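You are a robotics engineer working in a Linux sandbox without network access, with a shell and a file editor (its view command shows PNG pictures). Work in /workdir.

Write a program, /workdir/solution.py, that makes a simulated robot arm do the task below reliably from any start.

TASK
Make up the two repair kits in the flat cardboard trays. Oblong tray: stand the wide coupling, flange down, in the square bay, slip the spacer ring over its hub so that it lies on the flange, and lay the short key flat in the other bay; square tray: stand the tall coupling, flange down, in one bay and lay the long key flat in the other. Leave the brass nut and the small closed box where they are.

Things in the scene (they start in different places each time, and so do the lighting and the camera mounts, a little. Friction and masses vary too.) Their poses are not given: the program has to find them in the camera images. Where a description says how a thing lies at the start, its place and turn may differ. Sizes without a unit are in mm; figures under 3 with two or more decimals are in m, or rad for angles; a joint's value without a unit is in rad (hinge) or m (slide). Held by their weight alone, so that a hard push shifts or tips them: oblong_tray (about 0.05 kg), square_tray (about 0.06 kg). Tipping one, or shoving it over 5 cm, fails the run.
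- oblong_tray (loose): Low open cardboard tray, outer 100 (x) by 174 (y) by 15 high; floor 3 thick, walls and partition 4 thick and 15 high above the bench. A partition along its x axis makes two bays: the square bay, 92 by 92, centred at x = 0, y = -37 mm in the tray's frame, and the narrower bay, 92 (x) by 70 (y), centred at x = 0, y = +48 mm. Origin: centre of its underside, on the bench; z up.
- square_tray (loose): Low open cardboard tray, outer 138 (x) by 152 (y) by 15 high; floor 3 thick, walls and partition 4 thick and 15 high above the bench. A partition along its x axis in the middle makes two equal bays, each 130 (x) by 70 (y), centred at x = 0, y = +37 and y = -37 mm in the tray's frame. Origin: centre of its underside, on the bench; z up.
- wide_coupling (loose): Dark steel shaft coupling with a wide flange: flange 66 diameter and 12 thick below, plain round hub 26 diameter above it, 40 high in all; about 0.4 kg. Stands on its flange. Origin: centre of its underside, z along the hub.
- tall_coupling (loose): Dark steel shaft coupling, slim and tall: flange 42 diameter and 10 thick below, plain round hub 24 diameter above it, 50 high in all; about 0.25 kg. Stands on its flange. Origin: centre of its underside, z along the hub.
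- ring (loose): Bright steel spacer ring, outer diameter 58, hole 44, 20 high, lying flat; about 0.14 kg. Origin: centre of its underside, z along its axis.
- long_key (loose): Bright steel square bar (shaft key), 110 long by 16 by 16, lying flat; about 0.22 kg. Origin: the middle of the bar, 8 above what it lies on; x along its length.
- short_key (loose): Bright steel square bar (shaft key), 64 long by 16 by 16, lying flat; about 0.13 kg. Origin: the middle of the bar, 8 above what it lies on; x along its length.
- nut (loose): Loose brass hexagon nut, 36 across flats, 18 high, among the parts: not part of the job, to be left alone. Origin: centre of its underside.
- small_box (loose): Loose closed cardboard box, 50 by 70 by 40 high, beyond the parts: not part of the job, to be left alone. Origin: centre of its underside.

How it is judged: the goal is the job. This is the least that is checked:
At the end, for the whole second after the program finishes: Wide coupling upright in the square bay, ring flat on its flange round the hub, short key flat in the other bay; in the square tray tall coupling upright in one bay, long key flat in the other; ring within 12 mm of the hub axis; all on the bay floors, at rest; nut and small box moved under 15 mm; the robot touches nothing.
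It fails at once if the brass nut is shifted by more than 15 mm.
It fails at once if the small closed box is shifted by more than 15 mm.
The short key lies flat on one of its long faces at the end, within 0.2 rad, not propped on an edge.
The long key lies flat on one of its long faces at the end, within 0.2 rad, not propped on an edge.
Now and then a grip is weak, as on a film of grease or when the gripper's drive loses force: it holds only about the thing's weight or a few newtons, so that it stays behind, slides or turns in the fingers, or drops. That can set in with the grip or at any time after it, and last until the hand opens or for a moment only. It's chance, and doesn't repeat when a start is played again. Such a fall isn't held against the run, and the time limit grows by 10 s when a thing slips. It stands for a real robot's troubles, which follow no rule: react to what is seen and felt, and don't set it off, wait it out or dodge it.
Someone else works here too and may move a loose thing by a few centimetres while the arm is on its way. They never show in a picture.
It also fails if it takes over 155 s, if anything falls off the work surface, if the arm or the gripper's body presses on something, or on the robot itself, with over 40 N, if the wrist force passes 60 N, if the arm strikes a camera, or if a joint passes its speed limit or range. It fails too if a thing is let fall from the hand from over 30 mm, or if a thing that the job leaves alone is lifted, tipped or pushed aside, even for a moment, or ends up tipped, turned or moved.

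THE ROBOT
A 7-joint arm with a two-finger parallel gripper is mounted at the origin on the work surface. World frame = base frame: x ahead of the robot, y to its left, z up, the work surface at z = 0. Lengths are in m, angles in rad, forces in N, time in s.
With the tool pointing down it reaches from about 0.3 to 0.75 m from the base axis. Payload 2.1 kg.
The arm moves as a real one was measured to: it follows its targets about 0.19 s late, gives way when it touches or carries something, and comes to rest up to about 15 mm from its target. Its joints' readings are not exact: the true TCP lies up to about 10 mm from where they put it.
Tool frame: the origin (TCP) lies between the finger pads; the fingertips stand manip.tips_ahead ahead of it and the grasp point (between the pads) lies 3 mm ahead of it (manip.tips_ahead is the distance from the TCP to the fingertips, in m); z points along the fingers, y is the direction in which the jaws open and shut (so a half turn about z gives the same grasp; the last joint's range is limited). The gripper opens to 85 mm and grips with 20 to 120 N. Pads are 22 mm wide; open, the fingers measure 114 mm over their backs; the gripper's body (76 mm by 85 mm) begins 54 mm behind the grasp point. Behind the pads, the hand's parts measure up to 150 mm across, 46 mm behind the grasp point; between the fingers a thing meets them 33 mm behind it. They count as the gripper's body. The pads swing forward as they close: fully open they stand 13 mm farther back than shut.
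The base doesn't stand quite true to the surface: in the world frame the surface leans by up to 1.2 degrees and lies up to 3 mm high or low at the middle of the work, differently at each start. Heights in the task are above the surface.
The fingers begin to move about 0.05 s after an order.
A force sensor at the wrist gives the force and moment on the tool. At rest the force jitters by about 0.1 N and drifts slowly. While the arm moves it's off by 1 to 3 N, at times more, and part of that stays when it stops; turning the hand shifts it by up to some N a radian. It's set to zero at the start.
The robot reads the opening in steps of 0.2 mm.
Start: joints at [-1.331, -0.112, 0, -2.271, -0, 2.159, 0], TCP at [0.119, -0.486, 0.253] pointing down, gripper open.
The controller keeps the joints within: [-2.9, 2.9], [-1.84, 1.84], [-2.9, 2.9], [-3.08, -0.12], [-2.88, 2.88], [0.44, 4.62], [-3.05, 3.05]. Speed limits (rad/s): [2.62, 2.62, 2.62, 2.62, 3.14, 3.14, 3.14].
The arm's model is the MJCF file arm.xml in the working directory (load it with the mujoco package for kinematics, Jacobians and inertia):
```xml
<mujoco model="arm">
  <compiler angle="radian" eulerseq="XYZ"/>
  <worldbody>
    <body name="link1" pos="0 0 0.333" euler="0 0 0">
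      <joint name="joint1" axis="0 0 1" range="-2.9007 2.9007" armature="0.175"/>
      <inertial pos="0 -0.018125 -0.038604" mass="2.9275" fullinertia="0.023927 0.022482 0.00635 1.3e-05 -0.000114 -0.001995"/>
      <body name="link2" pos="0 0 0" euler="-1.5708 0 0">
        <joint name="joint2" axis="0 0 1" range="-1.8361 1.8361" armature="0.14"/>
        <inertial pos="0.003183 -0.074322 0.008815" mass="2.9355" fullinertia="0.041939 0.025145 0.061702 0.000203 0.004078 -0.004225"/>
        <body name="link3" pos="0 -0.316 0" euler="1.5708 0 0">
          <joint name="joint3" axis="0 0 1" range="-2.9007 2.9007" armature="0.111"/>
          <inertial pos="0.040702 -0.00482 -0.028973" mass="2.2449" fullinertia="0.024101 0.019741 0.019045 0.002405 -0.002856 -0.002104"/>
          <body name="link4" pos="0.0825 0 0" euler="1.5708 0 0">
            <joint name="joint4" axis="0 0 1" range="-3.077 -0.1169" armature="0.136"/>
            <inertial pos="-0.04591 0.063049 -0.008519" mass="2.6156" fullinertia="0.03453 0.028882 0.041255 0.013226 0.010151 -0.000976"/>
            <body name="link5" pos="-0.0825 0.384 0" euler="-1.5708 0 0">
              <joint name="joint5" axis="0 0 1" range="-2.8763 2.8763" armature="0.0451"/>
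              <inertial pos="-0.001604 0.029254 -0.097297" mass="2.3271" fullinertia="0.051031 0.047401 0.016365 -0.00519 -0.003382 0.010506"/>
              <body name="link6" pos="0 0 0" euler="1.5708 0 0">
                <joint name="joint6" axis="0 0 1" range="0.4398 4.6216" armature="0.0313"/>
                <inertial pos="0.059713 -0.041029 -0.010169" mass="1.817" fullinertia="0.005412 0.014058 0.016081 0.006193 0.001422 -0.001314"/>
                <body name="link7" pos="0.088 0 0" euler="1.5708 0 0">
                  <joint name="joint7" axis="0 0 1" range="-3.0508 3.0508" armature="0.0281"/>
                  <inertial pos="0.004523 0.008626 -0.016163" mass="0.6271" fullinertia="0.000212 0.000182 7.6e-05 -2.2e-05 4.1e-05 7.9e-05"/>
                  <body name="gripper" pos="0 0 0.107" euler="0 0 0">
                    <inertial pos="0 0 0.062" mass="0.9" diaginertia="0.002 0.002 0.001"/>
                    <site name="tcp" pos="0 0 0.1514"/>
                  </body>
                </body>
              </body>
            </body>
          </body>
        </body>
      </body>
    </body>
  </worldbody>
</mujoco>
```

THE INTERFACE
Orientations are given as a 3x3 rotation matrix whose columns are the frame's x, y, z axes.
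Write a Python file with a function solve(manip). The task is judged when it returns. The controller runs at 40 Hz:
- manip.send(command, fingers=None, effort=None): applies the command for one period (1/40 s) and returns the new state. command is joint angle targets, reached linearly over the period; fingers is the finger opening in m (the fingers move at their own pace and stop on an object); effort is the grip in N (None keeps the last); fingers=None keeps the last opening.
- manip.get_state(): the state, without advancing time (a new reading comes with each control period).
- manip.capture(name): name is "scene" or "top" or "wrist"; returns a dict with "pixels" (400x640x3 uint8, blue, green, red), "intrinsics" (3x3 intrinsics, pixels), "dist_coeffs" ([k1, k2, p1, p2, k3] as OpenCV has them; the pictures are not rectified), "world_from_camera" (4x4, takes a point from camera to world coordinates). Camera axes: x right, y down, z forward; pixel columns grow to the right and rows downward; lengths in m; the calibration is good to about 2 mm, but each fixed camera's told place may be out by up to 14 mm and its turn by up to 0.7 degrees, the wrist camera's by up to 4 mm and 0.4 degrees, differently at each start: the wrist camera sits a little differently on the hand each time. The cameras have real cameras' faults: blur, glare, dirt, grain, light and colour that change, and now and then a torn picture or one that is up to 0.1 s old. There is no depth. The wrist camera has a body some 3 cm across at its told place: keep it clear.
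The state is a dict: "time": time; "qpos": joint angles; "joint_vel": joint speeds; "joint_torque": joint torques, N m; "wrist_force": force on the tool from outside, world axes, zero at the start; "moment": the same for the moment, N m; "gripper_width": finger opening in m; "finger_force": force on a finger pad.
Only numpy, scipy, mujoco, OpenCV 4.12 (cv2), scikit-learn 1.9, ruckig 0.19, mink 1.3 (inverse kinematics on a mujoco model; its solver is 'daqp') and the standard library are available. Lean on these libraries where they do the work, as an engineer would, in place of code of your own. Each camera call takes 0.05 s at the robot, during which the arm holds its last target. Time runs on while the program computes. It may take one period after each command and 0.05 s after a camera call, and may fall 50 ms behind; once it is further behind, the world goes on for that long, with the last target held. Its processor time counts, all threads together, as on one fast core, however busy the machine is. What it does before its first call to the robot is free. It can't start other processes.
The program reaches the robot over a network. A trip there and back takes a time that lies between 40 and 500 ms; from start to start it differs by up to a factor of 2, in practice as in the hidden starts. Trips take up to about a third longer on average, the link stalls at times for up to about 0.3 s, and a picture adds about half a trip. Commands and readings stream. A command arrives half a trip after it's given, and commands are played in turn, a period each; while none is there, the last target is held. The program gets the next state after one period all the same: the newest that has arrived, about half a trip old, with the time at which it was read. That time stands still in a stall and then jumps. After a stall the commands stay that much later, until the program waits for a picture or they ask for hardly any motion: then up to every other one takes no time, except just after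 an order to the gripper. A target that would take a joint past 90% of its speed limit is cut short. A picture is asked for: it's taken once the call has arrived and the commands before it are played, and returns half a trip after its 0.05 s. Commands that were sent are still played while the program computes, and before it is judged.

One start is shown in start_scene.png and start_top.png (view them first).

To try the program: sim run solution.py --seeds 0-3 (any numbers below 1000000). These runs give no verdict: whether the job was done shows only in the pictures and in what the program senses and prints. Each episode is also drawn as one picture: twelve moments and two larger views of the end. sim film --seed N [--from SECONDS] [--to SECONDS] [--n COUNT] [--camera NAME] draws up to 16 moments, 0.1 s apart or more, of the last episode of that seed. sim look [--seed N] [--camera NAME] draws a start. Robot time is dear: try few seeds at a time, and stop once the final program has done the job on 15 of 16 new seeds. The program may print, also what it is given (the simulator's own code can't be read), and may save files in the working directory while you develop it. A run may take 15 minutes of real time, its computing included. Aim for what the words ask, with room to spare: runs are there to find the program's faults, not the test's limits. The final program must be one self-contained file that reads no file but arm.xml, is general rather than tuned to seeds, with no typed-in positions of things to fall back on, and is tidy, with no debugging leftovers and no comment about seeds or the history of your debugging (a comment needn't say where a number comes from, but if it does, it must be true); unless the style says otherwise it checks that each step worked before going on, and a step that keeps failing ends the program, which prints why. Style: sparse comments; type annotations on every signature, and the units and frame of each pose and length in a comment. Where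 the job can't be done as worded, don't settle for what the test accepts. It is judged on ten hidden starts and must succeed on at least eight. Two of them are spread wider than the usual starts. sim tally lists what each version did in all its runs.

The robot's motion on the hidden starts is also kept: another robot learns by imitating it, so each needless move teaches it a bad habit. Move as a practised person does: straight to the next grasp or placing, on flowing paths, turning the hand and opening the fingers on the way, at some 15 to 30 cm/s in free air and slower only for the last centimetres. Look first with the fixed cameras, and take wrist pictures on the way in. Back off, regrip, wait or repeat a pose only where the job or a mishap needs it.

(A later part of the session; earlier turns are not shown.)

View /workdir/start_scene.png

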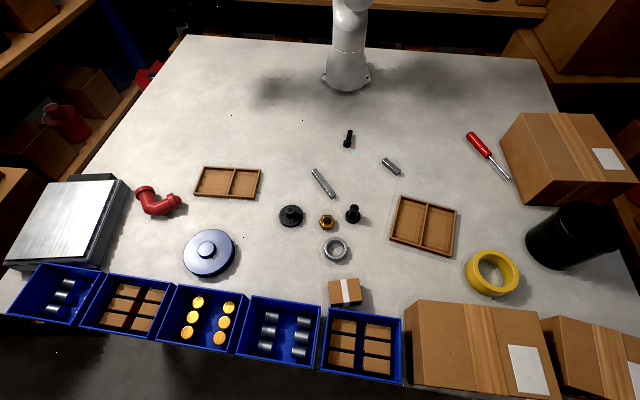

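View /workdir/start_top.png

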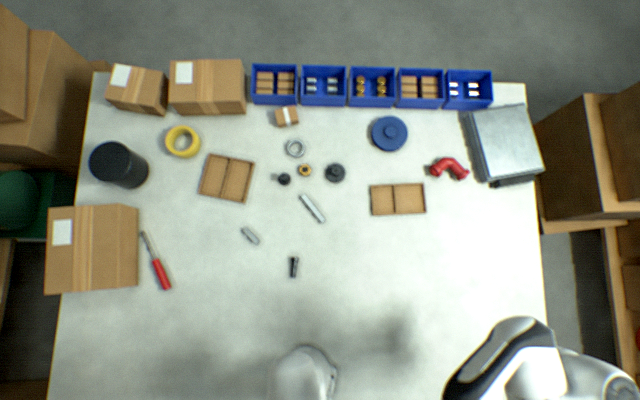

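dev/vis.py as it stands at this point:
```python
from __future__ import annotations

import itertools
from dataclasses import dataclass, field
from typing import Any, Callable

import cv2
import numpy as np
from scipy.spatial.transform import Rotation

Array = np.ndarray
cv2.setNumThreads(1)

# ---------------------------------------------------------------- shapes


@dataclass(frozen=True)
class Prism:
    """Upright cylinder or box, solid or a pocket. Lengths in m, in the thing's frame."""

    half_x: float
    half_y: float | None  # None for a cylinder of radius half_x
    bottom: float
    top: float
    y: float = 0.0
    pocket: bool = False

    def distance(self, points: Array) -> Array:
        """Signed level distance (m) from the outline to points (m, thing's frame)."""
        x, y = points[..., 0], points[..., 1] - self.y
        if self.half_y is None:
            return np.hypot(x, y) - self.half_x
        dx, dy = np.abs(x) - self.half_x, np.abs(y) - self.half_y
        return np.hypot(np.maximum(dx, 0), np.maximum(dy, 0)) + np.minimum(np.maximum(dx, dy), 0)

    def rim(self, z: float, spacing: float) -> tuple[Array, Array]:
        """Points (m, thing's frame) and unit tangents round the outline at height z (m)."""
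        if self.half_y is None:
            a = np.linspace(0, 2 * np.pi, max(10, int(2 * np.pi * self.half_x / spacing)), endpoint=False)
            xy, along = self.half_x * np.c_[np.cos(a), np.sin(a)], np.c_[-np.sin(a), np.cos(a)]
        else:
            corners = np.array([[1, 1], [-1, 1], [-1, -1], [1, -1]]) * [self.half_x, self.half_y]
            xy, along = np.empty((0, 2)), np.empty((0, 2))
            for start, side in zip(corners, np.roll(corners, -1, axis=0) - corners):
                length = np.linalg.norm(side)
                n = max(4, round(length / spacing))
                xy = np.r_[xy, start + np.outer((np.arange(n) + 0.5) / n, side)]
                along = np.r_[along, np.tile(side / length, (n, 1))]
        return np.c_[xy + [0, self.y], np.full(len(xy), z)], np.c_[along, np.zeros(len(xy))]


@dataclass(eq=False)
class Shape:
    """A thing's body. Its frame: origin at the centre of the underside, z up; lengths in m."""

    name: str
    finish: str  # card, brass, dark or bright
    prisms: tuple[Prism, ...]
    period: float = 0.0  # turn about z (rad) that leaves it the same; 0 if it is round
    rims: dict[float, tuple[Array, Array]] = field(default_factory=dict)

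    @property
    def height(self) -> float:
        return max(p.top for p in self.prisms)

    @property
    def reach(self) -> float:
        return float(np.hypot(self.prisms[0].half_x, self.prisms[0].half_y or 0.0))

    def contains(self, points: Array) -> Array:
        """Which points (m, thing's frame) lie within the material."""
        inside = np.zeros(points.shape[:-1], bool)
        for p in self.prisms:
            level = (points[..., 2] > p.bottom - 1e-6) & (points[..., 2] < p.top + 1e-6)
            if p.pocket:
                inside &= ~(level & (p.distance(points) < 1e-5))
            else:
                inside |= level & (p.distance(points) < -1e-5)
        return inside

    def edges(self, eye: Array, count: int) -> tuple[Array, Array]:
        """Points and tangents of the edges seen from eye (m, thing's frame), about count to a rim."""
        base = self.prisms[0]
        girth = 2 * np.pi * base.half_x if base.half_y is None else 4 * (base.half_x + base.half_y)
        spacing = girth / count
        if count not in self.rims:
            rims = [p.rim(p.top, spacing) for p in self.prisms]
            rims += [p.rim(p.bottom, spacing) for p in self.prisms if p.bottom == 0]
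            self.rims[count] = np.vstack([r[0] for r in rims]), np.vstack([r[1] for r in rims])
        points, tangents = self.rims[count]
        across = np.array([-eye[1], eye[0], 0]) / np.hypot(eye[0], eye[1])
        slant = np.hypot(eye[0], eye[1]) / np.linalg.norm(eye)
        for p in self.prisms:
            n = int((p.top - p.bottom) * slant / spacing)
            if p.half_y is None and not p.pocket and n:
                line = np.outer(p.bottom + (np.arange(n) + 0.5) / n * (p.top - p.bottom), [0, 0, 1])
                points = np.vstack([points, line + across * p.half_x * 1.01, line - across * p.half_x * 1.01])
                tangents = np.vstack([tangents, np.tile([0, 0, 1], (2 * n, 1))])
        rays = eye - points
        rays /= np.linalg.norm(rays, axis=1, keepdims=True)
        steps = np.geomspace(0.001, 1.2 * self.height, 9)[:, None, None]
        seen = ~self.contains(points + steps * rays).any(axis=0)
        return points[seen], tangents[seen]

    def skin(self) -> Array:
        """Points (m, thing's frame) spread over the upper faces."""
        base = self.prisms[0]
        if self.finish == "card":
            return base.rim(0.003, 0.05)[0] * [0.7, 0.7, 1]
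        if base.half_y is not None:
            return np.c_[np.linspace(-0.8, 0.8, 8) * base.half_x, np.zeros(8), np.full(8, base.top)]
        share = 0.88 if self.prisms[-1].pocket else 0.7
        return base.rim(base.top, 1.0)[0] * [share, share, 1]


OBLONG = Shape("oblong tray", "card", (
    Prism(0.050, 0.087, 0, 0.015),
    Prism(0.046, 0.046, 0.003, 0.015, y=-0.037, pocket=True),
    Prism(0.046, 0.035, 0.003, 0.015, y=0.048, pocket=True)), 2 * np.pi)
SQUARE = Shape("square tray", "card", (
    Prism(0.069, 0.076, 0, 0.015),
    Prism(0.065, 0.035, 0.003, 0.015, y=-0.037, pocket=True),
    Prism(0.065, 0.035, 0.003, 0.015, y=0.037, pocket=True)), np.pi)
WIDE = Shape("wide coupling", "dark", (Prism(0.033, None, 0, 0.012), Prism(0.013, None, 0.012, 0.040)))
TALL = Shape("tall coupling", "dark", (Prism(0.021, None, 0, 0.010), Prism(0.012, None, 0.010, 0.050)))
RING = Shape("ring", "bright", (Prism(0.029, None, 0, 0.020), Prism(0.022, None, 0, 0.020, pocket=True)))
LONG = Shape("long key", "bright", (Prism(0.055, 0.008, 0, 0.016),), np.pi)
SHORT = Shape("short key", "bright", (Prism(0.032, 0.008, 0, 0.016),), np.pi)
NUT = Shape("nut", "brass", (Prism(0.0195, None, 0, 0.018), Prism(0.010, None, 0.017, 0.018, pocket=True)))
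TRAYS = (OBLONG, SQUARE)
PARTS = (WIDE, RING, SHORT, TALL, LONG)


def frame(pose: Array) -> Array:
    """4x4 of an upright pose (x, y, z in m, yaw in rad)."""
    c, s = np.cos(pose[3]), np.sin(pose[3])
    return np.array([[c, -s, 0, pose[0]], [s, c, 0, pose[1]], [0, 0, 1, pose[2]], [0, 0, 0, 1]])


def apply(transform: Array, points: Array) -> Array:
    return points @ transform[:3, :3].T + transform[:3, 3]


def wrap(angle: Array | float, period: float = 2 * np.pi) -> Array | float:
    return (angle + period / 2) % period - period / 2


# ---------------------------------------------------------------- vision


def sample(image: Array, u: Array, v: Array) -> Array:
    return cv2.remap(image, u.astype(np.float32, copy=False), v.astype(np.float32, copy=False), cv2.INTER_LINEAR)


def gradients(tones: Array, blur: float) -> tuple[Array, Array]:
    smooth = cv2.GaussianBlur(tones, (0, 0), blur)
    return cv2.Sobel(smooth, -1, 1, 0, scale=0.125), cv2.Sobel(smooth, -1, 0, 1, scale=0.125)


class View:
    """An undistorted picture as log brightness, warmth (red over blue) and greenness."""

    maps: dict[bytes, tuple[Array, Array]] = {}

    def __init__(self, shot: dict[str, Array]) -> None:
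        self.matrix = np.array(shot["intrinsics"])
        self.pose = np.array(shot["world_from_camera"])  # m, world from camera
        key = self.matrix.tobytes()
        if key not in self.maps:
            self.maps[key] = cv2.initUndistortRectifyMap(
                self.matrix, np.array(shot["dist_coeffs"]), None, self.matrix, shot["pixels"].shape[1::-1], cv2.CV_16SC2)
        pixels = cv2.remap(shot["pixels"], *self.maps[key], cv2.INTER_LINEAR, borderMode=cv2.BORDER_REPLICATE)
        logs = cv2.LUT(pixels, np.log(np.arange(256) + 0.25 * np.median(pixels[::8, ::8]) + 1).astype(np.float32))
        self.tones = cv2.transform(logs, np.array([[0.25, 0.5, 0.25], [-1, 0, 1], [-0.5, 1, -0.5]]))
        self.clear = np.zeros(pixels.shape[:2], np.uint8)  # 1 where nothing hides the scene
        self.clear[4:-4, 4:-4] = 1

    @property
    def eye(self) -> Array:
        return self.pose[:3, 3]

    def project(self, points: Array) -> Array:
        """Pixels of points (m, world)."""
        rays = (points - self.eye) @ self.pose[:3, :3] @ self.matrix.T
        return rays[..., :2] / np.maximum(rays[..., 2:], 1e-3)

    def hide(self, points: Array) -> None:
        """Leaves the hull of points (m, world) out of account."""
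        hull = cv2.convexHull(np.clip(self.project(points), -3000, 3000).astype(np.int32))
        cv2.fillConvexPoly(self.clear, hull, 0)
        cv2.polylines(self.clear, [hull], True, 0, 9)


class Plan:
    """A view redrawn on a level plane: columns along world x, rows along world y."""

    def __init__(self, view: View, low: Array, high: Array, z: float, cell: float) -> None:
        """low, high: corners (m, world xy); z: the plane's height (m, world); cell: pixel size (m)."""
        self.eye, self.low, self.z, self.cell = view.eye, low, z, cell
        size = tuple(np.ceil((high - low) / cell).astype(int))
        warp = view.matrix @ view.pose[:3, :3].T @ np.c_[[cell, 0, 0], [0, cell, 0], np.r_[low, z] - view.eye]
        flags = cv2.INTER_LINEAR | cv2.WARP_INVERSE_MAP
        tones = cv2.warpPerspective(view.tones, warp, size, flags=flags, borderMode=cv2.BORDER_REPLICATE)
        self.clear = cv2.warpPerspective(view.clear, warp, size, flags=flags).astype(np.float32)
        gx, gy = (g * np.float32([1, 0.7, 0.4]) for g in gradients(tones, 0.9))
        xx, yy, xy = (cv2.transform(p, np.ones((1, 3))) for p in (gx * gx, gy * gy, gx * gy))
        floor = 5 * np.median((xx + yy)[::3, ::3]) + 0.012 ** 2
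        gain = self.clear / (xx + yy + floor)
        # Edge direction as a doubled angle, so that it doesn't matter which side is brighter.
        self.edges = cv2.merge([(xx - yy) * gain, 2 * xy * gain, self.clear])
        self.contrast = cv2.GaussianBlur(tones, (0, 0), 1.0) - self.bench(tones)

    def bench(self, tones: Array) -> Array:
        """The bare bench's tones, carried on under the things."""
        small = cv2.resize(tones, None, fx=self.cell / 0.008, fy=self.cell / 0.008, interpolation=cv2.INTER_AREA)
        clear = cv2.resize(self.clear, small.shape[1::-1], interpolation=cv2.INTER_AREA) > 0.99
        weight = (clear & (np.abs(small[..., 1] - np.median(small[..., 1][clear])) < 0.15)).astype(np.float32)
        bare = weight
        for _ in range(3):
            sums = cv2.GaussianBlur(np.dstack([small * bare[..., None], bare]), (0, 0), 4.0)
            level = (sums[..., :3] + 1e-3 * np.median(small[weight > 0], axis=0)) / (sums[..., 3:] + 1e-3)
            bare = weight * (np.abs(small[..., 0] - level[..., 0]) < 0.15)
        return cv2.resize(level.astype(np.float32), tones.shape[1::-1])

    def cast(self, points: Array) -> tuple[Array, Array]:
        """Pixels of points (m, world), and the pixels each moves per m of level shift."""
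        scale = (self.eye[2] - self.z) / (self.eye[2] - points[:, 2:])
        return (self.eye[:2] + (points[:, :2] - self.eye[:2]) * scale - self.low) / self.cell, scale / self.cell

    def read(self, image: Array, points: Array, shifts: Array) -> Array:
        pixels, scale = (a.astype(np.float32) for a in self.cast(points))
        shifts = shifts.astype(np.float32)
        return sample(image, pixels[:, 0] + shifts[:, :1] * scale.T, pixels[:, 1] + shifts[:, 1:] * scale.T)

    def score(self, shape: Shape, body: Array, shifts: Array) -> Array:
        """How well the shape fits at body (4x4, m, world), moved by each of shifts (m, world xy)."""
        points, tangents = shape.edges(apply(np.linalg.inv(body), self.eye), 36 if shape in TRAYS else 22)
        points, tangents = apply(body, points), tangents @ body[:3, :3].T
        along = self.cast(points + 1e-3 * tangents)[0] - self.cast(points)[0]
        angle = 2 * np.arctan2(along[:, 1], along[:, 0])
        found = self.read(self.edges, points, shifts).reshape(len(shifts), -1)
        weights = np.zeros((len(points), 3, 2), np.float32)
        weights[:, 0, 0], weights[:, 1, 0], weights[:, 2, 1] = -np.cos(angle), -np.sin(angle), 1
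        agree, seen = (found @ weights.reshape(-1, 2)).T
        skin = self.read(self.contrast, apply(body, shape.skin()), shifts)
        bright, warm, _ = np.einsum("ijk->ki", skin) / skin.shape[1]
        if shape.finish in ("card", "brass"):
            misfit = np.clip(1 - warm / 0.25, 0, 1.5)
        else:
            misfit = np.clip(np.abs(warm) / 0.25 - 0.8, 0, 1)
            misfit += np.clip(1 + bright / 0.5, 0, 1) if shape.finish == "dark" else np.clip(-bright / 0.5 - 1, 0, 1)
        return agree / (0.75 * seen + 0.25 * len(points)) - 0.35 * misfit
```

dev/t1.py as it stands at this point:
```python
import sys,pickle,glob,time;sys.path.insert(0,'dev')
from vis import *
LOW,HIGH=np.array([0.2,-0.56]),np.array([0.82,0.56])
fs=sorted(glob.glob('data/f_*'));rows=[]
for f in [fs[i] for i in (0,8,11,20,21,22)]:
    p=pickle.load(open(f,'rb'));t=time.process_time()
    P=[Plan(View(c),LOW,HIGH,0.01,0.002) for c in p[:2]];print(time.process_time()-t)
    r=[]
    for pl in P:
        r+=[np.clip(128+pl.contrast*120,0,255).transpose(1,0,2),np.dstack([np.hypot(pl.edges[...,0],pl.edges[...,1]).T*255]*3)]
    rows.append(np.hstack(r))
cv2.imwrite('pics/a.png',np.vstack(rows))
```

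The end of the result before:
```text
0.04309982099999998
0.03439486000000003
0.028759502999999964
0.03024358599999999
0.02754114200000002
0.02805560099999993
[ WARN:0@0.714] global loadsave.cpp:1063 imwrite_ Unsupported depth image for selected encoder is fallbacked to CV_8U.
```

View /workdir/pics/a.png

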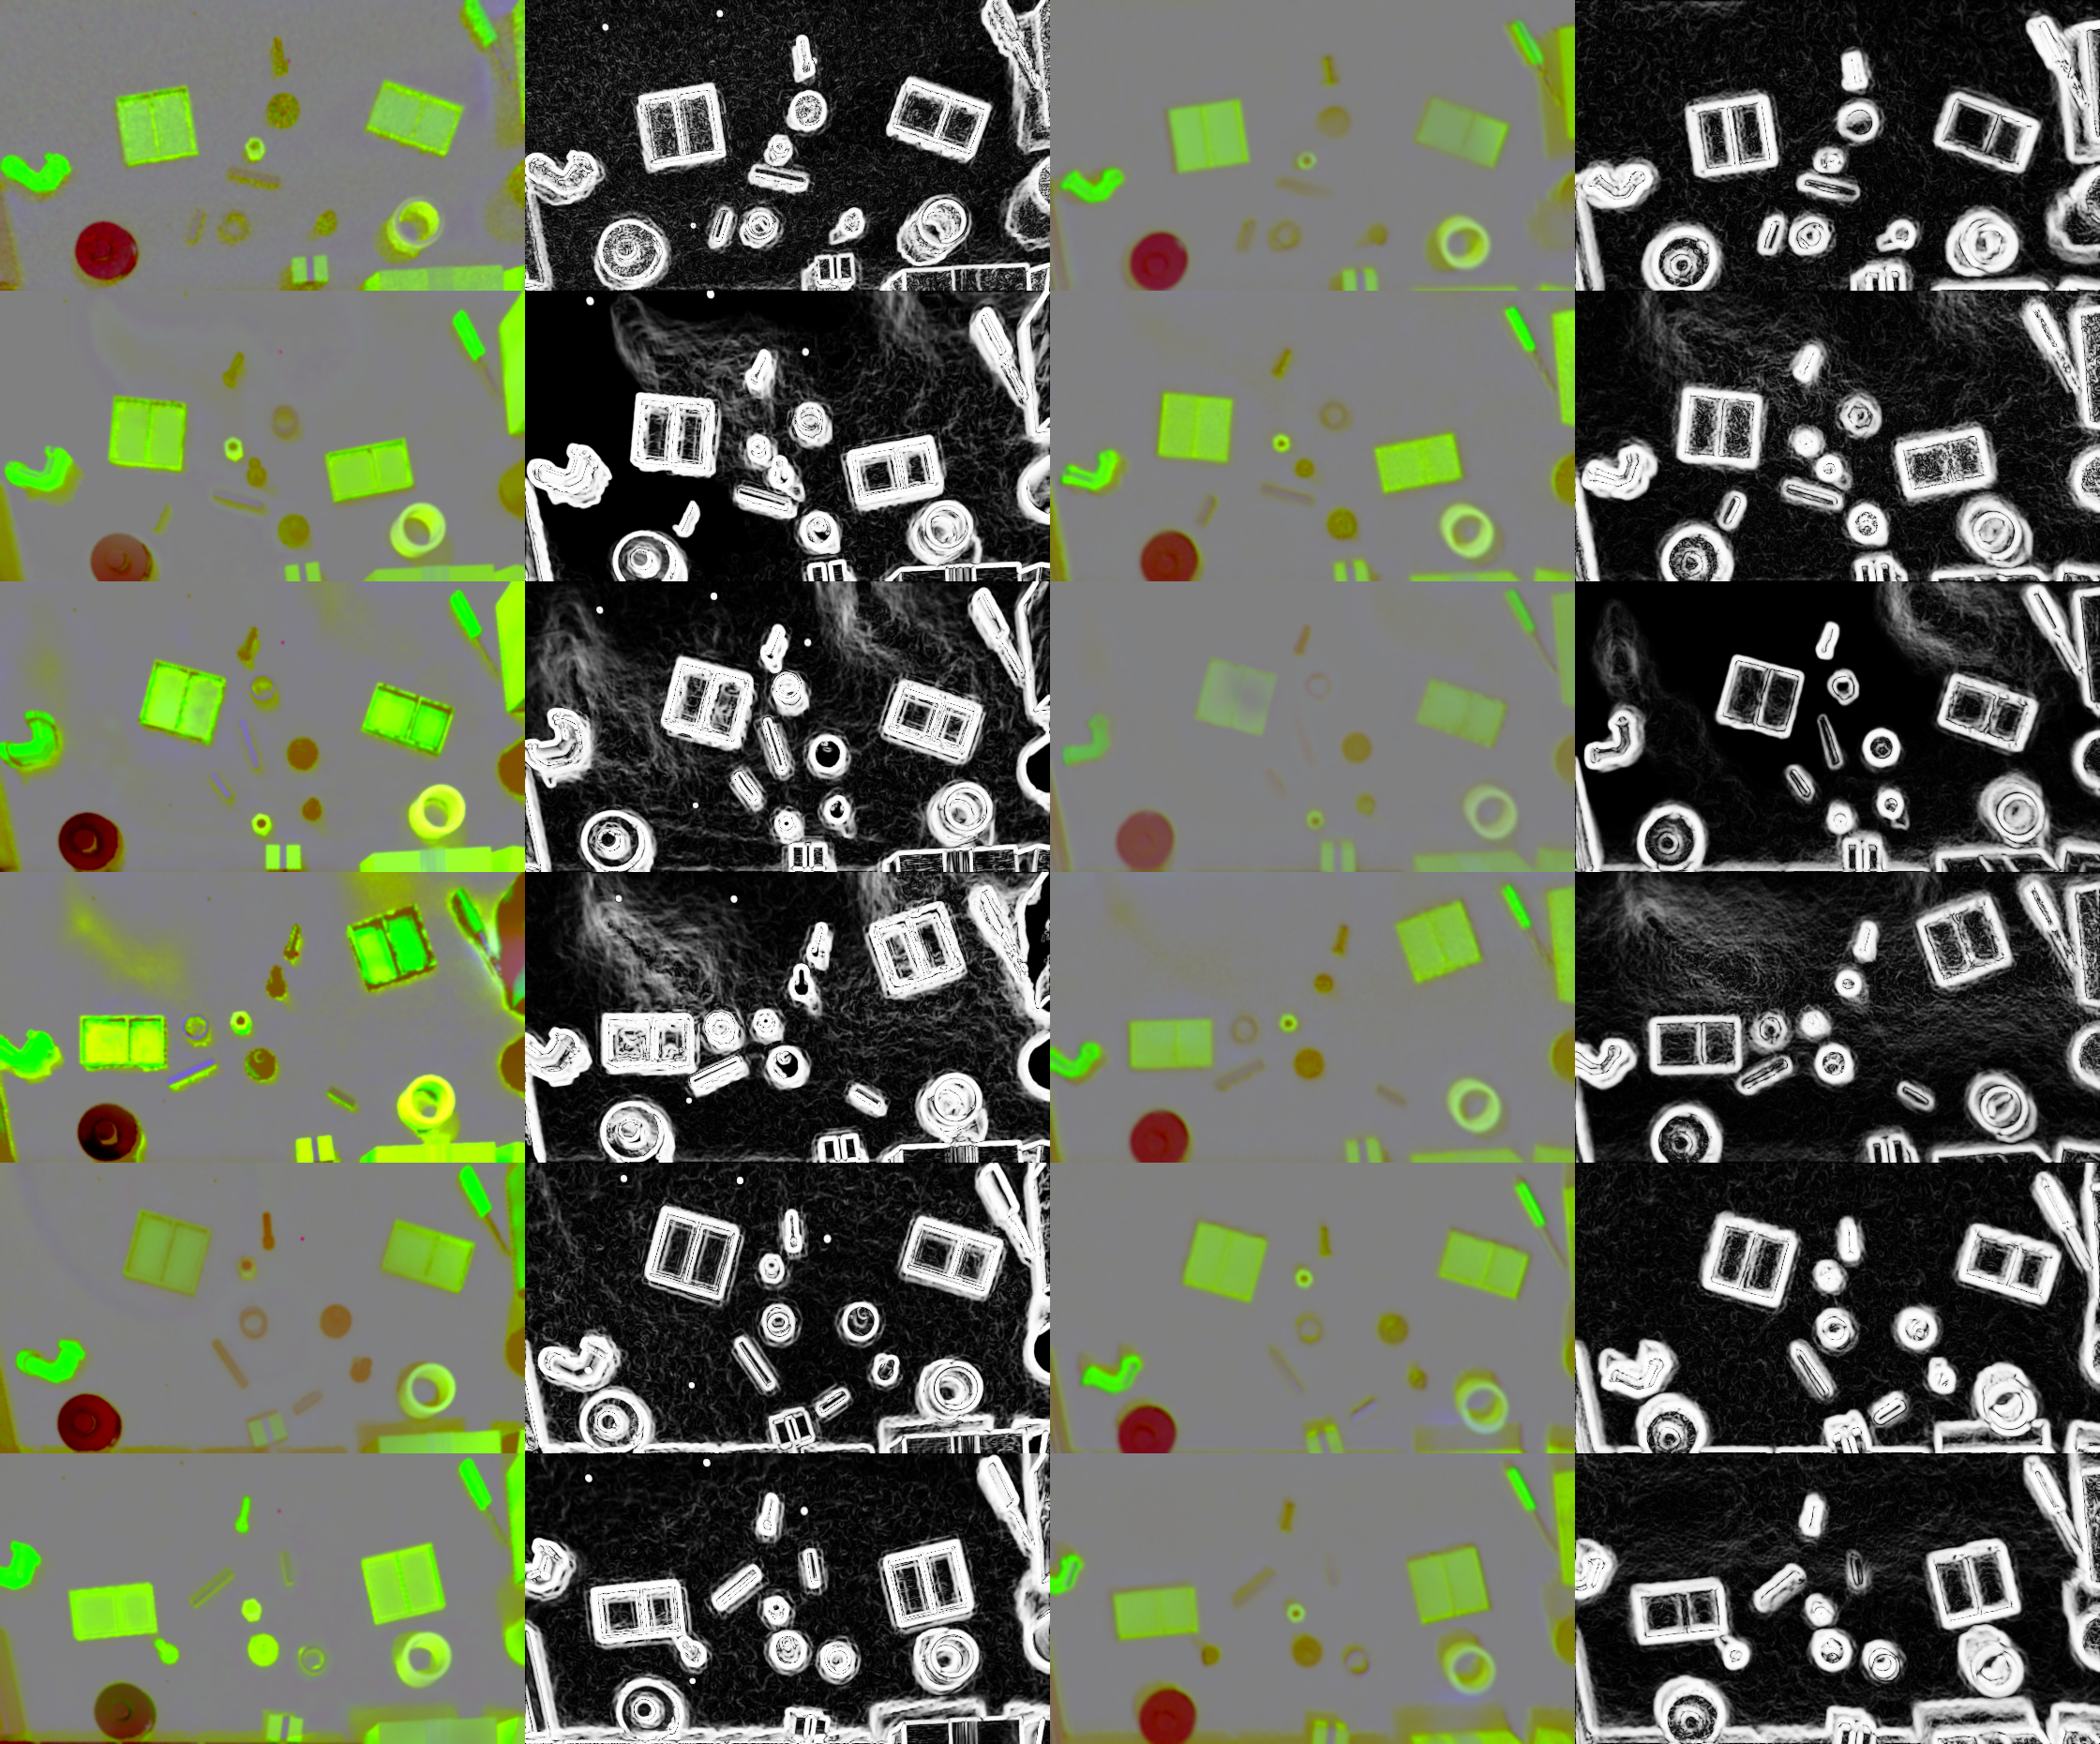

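```bash
cd /workdir; python - <<'E'
s=open('dev/vis.py').read()
s=s.replace("""        gain = self.clear / (xx + yy + floor)
""","""        gain = self.clear / (0.6 * (xx + yy) + 0.6 * cv2.GaussianBlur(xx + yy, (0, 0), 2.5) + floor)
""")
s+='''

def grid(radius: float, step: float) -> Array:
    """Level shifts (m) that fill a disc."""
    line = np.arange(-round(radius / step), round(radius / step) + 1) * step
    shifts = np.dstack(np.meshgrid(line, line)).reshape(-1, 2)
    return shifts[np.hypot(*shifts.T) < radius + step / 2]


def search(plans: list[Plan], shape: Shape, pose: Array, shifts: Array, turns: Array) -> tuple[float, Array]:
    """Best score and pose (m, rad, world) among pose moved by shifts (m) and turns (rad)."""
    turns = turns if shape.period else np.zeros(1)
    scores = np.array([np.mean([p.score(shape, frame(pose + [0, 0, 0, t]), shifts) for p in plans], axis=0) for t in turns])
    i, j = np.unravel_index(scores.argmax(), scores.shape)
    return float(scores[i, j]), pose + np.r_[shifts[j], 0, turns[i]]


def outline(shape: Shape, pose: Array) -> Array:
    """Points (m, world) round the shape's foot."""
    return apply(frame(pose), shape.prisms[0].rim(0.0, 0.008)[0])


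def gap(shape: Shape, pose: Array, points: Array) -> Array:
    """Level distance (m) from the shape's foot at pose to points (m, world)."""
    return shape.prisms[0].distance(apply(np.linalg.inv(frame(pose)), points))


def overlap(a: Shape, pose_a: Array, b: Shape, pose_b: Array) -> bool:
    if np.hypot(*(pose_a - pose_b)[:2]) > a.reach + b.reach:
        return False
    return min(gap(a, pose_a, outline(b, pose_b)).min(), gap(b, pose_b, outline(a, pose_a)).min()) < 0.002


WORK_LOW, WORK_HIGH = np.array([0.20, -0.56]), np.array([0.82, 0.56])  # m, world xy: what the arm can reach


def paired_plans(views: list[View]) -> list[Plan]:
    """Plans of the two fixed cameras, whose told poses are shifted to meet half way."""
    plans = [Plan(v, WORK_LOW, WORK_HIGH, 0.01, 0.002) for v in views]
    marks = [cv2.GaussianBlur(np.tanh(2 * np.linalg.norm(p.contrast, axis=2)), (0, 0), 1.5) for p in plans]
    match = cv2.matchTemplate(marks[1][30:-30, :-20], marks[0][60:-60, 30:-50], cv2.TM_CCOEFF_NORMED)
    shift = (np.array(cv2.minMaxLoc(match)[3]) - 30) * 0.002
    for plan, sign in zip(plans, (0.5, -0.5)):
        plan.eye = plan.eye + np.r_[sign * shift, 0]
        plan.low = plan.low + sign * shift
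    return plans


def survey(views: list[View]) -> tuple[dict[Shape, Array], dict]:
    plans = paired_plans(views)
    cell = 0.004
    axes = [np.arange(lo, hi, cell) for lo, hi in zip(WORK_LOW, WORK_HIGH)]
    spots = np.dstack(np.meshgrid(*axes))
    ground = np.dstack([spots, np.full(spots.shape[:2], 0.01)])

    def gather(plan: Plan, image: Array) -> Array:
        return sample(image, *((spots - plan.low) / plan.cell).transpose(2, 0, 1))

    warmth = np.mean([np.clip(gather(p, p.contrast)[..., 1] / 0.25, 0, 1) for p in plans], axis=0)
    edges = np.mean([gather(p, p.edges)[..., :2] for p in plans], axis=0)
    strength = np.mean([np.linalg.norm(gather(p, p.edges)[..., :2], axis=2) for p in plans], axis=0)
    options: dict[Shape, list[tuple[float, Array]]] = {s: [] for s in (*TRAYS, *PARTS, NUT)}
    count, labels = cv2.connectedComponents((cv2.blur(warmth, (19, 19)) > 0.7).astype(np.uint8))
    for label in range(1, count):
        centre = spots[labels == label].mean(axis=0)
        near = np.linalg.norm(spots - centre, axis=2) < 0.1
        yaw = np.angle(np.sum((edges[near] @ [1, 1j]) ** 2)) / 4
        for tray in TRAYS:
            turns = np.arange(0, tray.period - 0.1, np.pi / 2)
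            options[tray].append(search(plans, tray, np.r_[centre, 0, yaw], grid(0.03, 0.003), turns))
    found = assign({t: options[t] for t in TRAYS})
    busy = cv2.morphologyEx(cv2.blur(strength, (3, 3)), cv2.MORPH_CLOSE, np.ones((7, 7))) > 0.25
    busy &= np.hypot(spots[..., 0], spots[..., 1]) < 0.8
    for tray, pose in found.items():
        busy &= gap(tray, pose, ground) > 0.010
    core = cv2.erode(busy.astype(np.uint8), np.ones((3, 3)), borderValue=0)
    count, labels = cv2.connectedComponents(core)
    for label in range(1, count):
        blob = spots[labels == label]
        tiles = np.floor((blob - blob.min(axis=0)) / 0.13) @ [1, 100]
        for tile in np.unique(tiles):
            patch = blob[tiles == tile]
            if len(patch) < 8:
                continue
            centre = patch.mean(axis=0)
            for shape in (*PARTS, NUT):
                shifts = patch - centre
                for _ in range(2):
                    score, pose = search(plans, shape, np.r_[centre, 0, 0], shifts, np.arange(14) * np.pi / 14)
                    options[shape].append((score, pose))
                    shifts = shifts[np.linalg.norm(shifts + centre - pose[:2], axis=1) > 0.04]
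                    if score < 0.25 or not len(shifts):
                        break
    for shape in (*PARTS, NUT):
        best = sorted(options[shape], key=lambda o: -o[0])[:5]
        options[shape] = [search(plans, shape, pose, grid(0.004, 0.002), np.linspace(-0.12, 0.12, 5)) for _, pose in best]
    return found | assign({s: options[s] for s in (*PARTS, NUT)}), options


def assign(options: dict[Shape, list[tuple[float, Array]]]) -> dict[Shape, Array]:
    """One pose (m, rad, world) for each shape, with the best total score and no overlaps."""
    best: list[tuple[float, dict[Shape, Array]]] = [(0.0, {})]
    for shape, choices in options.items():
        grown = [(total + score, {**poses, shape: pose}) for total, poses in best for score, pose in choices
                 if not any(overlap(shape, pose, other, at) for other, at in poses.items())]
        best = sorted(grown, key=lambda g: -g[0])[:25]
    return best[0][1] if best else {}
'''
open('dev/vis.py','w').write(s)
E
cat > dev/t2.py <<'E'
import sys,pickle,glob,time;sys.path.insert(0,'dev')
from vis import *
fs=sorted(glob.glob('data/f_*'));rows=[]
for f in fs:
    p=pickle.load(open(f,'rb'));t=time.process_time()
    V=[View(c) for c in p[:2]];found,opt=survey(V);dt=time.process_time()-t
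    txt=''
    for s,pose in found.items():
        sc=[a for a,b in opt[s] if b is pose][0]
        alt=[a for a,b in opt[s] if not any(overlap(s,b,o,q) for o,q in found.items())]
        alt2=[a for a,b in opt[s] if np.hypot(*(b-pose)[:2])>0.03]
        txt+=f' {s.name[:4]} {sc:.2f}/{max(alt,default=0):.2f}/{max(alt2,default=0):.2f}'
    print(f[7:10],f'{dt:.2f}',txt)
    im=cv2.resize(p[0]['pixels'],None,fx=1.2,fy=1.2)
    for s,pose in found.items():
        uv=V[0].project(outline(s,pose))*1.2
        cv2.putText(im,s.name[:2]+(f'{np.degrees(wrap(pose[3])):.0f}' if s is OBLONG else ''),tuple(uv.mean(0).astype(int)+[10,-8]),0,0.4,(0,0,255))
        for a in uv[::2]:cv2.circle(im,tuple(a.astype(int)),0,(0,255,0))
    rows.append(im[120:380,150:630])
cv2.imwrite('pics/a.png',np.vstack([np.hstack(rows[i:i+4]) for i in range(0,len(rows),4)]))
E
OMP_NUM_THREADS=1 python dev/t2.py
```

View /workdir/pics/a.png

```text
000 0.98  oblo 0.57/0.20/0.37 squa 0.79/0.19/0.22 wide 0.69/0.37/0.51 ring 0.58/0.35/0.46 shor 0.61/0.49/0.49 tall 0.75/0.27/0.38 long 0.50/0.34/0.38 nut 0.67/0.36/0.36
001 0.97  oblo 0.85/0.24/0.38 squa 0.78/0.15/0.41 wide 0.83/0.24/0.65 ring 0.63/0.24/0.45 shor 0.65/0.53/0.59 tall 0.68/0.00/0.41 long 0.68/0.43/0.43 nut 0.83/0.34/0.34
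002 0.78  oblo 0.72/0.20/0.33 squa 0.60/0.21/0.28 wide 0.55/0.19/0.42 ring 0.50/0.14/0.43 shor 0.56/0.38/0.62 tall 0.41/0.12/0.39 long 0.60/0.38/0.39 nut 0.70/0.27/0.37
003 1.06  oblo 0.80/0.32/0.39 squa 0.72/0.23/0.40 wide 0.36/0.19/0.56 ring 0.55/0.00/0.44 shor 0.65/0.55/0.55 tall 0.36/0.26/0.41 long 0.59/0.34/0.41 nut 0.64/0.32/0.61
004 1.13  oblo 0.70/0.25/0.35 squa 0.70/0.19/0.29 wide 0.73/0.25/0.57 ring 0.58/0.28/0.40 shor 0.60/0.52/0.52 tall 0.70/0.33/0.35 long 0.57/0.46/0.46 nut 0.75/0.35/0.35
005 0.86  oblo 0.69/0.16/0.34 squa 0.71/0.13/0.31 wide 0.81/0.00/0.62 ring 0.57/0.17/0.47 shor 0.48/0.46/0.46 tall 0.73/0.26/0.42 long 0.56/0.40/0.40 nut 0.75/0.35/0.35
006 0.79  oblo 0.73/0.29/0.36 squa 0.68/0.16/0.27 wide 0.77/0.23/0.33 ring 0.41/0.16/0.37 shor 0.39/0.39/0.39 tall 0.72/0.31/0.36 long 0.36/0.34/0.34 nut 0.75/0.36/0.36
007 0.98  oblo 0.72/0.17/0.19 squa 0.12/0.11/0.32 wide 0.68/0.24/0.58 ring 0.55/0.00/0.43 shor 0.59/0.42/0.47 tall 0.70/0.24/0.38 long 0.60/0.42/0.52 nut 0.70/0.27/0.27
008 0.94  oblo 0.76/0.29/0.39 squa 0.80/0.17/0.33 wide 0.76/0.27/0.50 ring 0.55/0.28/0.41 shor 0.53/0.38/0.44 tall 0.77/0.26/0.41 long 0.59/0.42/0.42 nut 0.78/0.38/0.38
009 0.76  oblo 0.75/0.19/0.35 squa 0.76/0.14/0.37 wide 0.66/0.23/0.50 ring 0.55/0.35/0.44 shor 0.48/0.43/0.46 tall 0.76/0.24/0.26 long 0.59/0.41/0.41 nut 0.75/0.30/0.30
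010 0.87  oblo 0.65/0.32/0.44 squa 0.86/0.19/0.27 wide 0.73/0.37/0.60 ring 0.64/0.25/0.47 shor 0.65/0.64/0.64 tall 0.78/0.29/0.46 long 0.59/0.44/0.44 nut 0.76/0.29/0.29
011 0.89  oblo 0.73/0.19/0.31 squa 0.71/0.04/0.27 wide 0.69/0.13/0.36 ring 0.53/0.29/0.49 shor 0.65/0.64/0.64 tall 0.69/0.00/0.44 long 0.56/0.51/0.51 nut 0.85/0.27/0.29
012 0.89  oblo 0.80/0.27/0.36 squa 0.77/0.15/0.38 wide 0.76/0.00/0.57 ring 0.56/0.37/0.46 shor 0.49/0.45/0.45 tall 0.69/0.00/0.38 long 0.49/0.34/0.34 nut 0.75/0.35/0.35
013 0.78  oblo 0.76/0.16/0.42 squa 0.70/0.11/0.33 wide 0.54/0.29/0.43 ring 0.56/0.28/0.45 shor 0.53/0.38/0.55 tall 0.62/0.35/0.35 long 0.62/0.31/0.36 nut 0.78/0.28/0.36
014 0.82  oblo 0.72/0.22/0.34 squa 0.73/0.17/0.35 wide 0.70/0.12/0.59 ring 0.55/0.29/0.45 shor 0.40/0.35/0.49 tall 0.77/0.25/0.43 long 0.58/0.35/0.35 nut 0.73/0.29/0.44
015 0.91  oblo 0.74/0.26/0.31 squa 0.68/0.16/0.30 wide 0.73/0.15/0.51 ring 0.56/0.30/0.50 shor 0.58/0.36/0.57 tall 0.71/0.22/0.41 long 0.72/0.33/0.45 nut 0.73/0.31/0.31
016 0.84  oblo 0.75/0.22/0.34 squa 0.74/0.15/0.37 wide 0.65/0.17/0.54 ring 0.53/0.26/0.44 shor 0.54/0.45/0.45 tall 0.70/0.24/0.35 long 0.53/0.32/0.38 nut 0.66/0.33/0.35
017 0.98  oblo 0.71/0.18/0.38 squa 0.84/0.17/0.28 wide 0.86/0.37/0.63 ring 0.60/0.39/0.50 shor 0.65/0.62/0.62 tall 0.74/0.28/0.38 long 0.58/0.50/0.50 nut 0.74/0.32/0.32
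018 0.95  oblo 0.78/0.25/0.39 squa 0.78/0.19/0.34 wide 0.69/0.18/0.44 ring 0.56/0.21/0.46 shor 0.55/0.37/0.47 tall 0.71/0.19/0.29 long 0.56/0.38/0.40 nut 0.78/0.28/0.28
019 0.91  oblo 0.78/0.17/0.33 squa 0.73/0.21/0.35 wide 0.78/0.30/0.54 ring 0.55/0.41/0.46 shor 0.65/0.56/0.57 tall 0.74/0.33/0.38 long 0.67/0.39/0.39 nut 0.78/0.33/0.33
020 1.02  oblo 0.69/0.17/0.28 squa 0.58/0.11/0.33 wide 0.82/0.00/0.35 ring 0.56/0.21/0.29 shor 0.68/0.60/0.60 tall 0.70/0.34/0.34 long 0.58/0.37/0.38 nut 0.85/0.35/0.35
021 0.87  oblo 0.74/0.20/0.34 squa 0.68/0.12/0.28 wide 0.70/0.29/0.56 ring 0.60/0.55/0.55 shor 0.68/0.47/0.50 tall 0.71/0.24/0.49 long 0.58/0.54/0.54 nut 0.62/0.31/0.31
022 1.04  oblo 0.68/0.33/0.34 squa 0.71/0.21/0.32 wide 0.57/0.22/0.54 ring 0.58/0.29/0.41 shor 0.46/0.45/0.45 tall 0.52/0.20/0.36 long 0.58/0.44/0.44 nut 0.71/0.32/0.32
023 0.93  oblo 0.76/0.31/0.38 squa 0.78/0.26/0.27 wide 0.62/0.28/0.58 ring 0.50/0.36/0.47 shor 0.47/0.37/0.48 tall 0.61/0.26/0.34 long 0.52/0.40/0.40 nut 0.75/0.34/0.34
```

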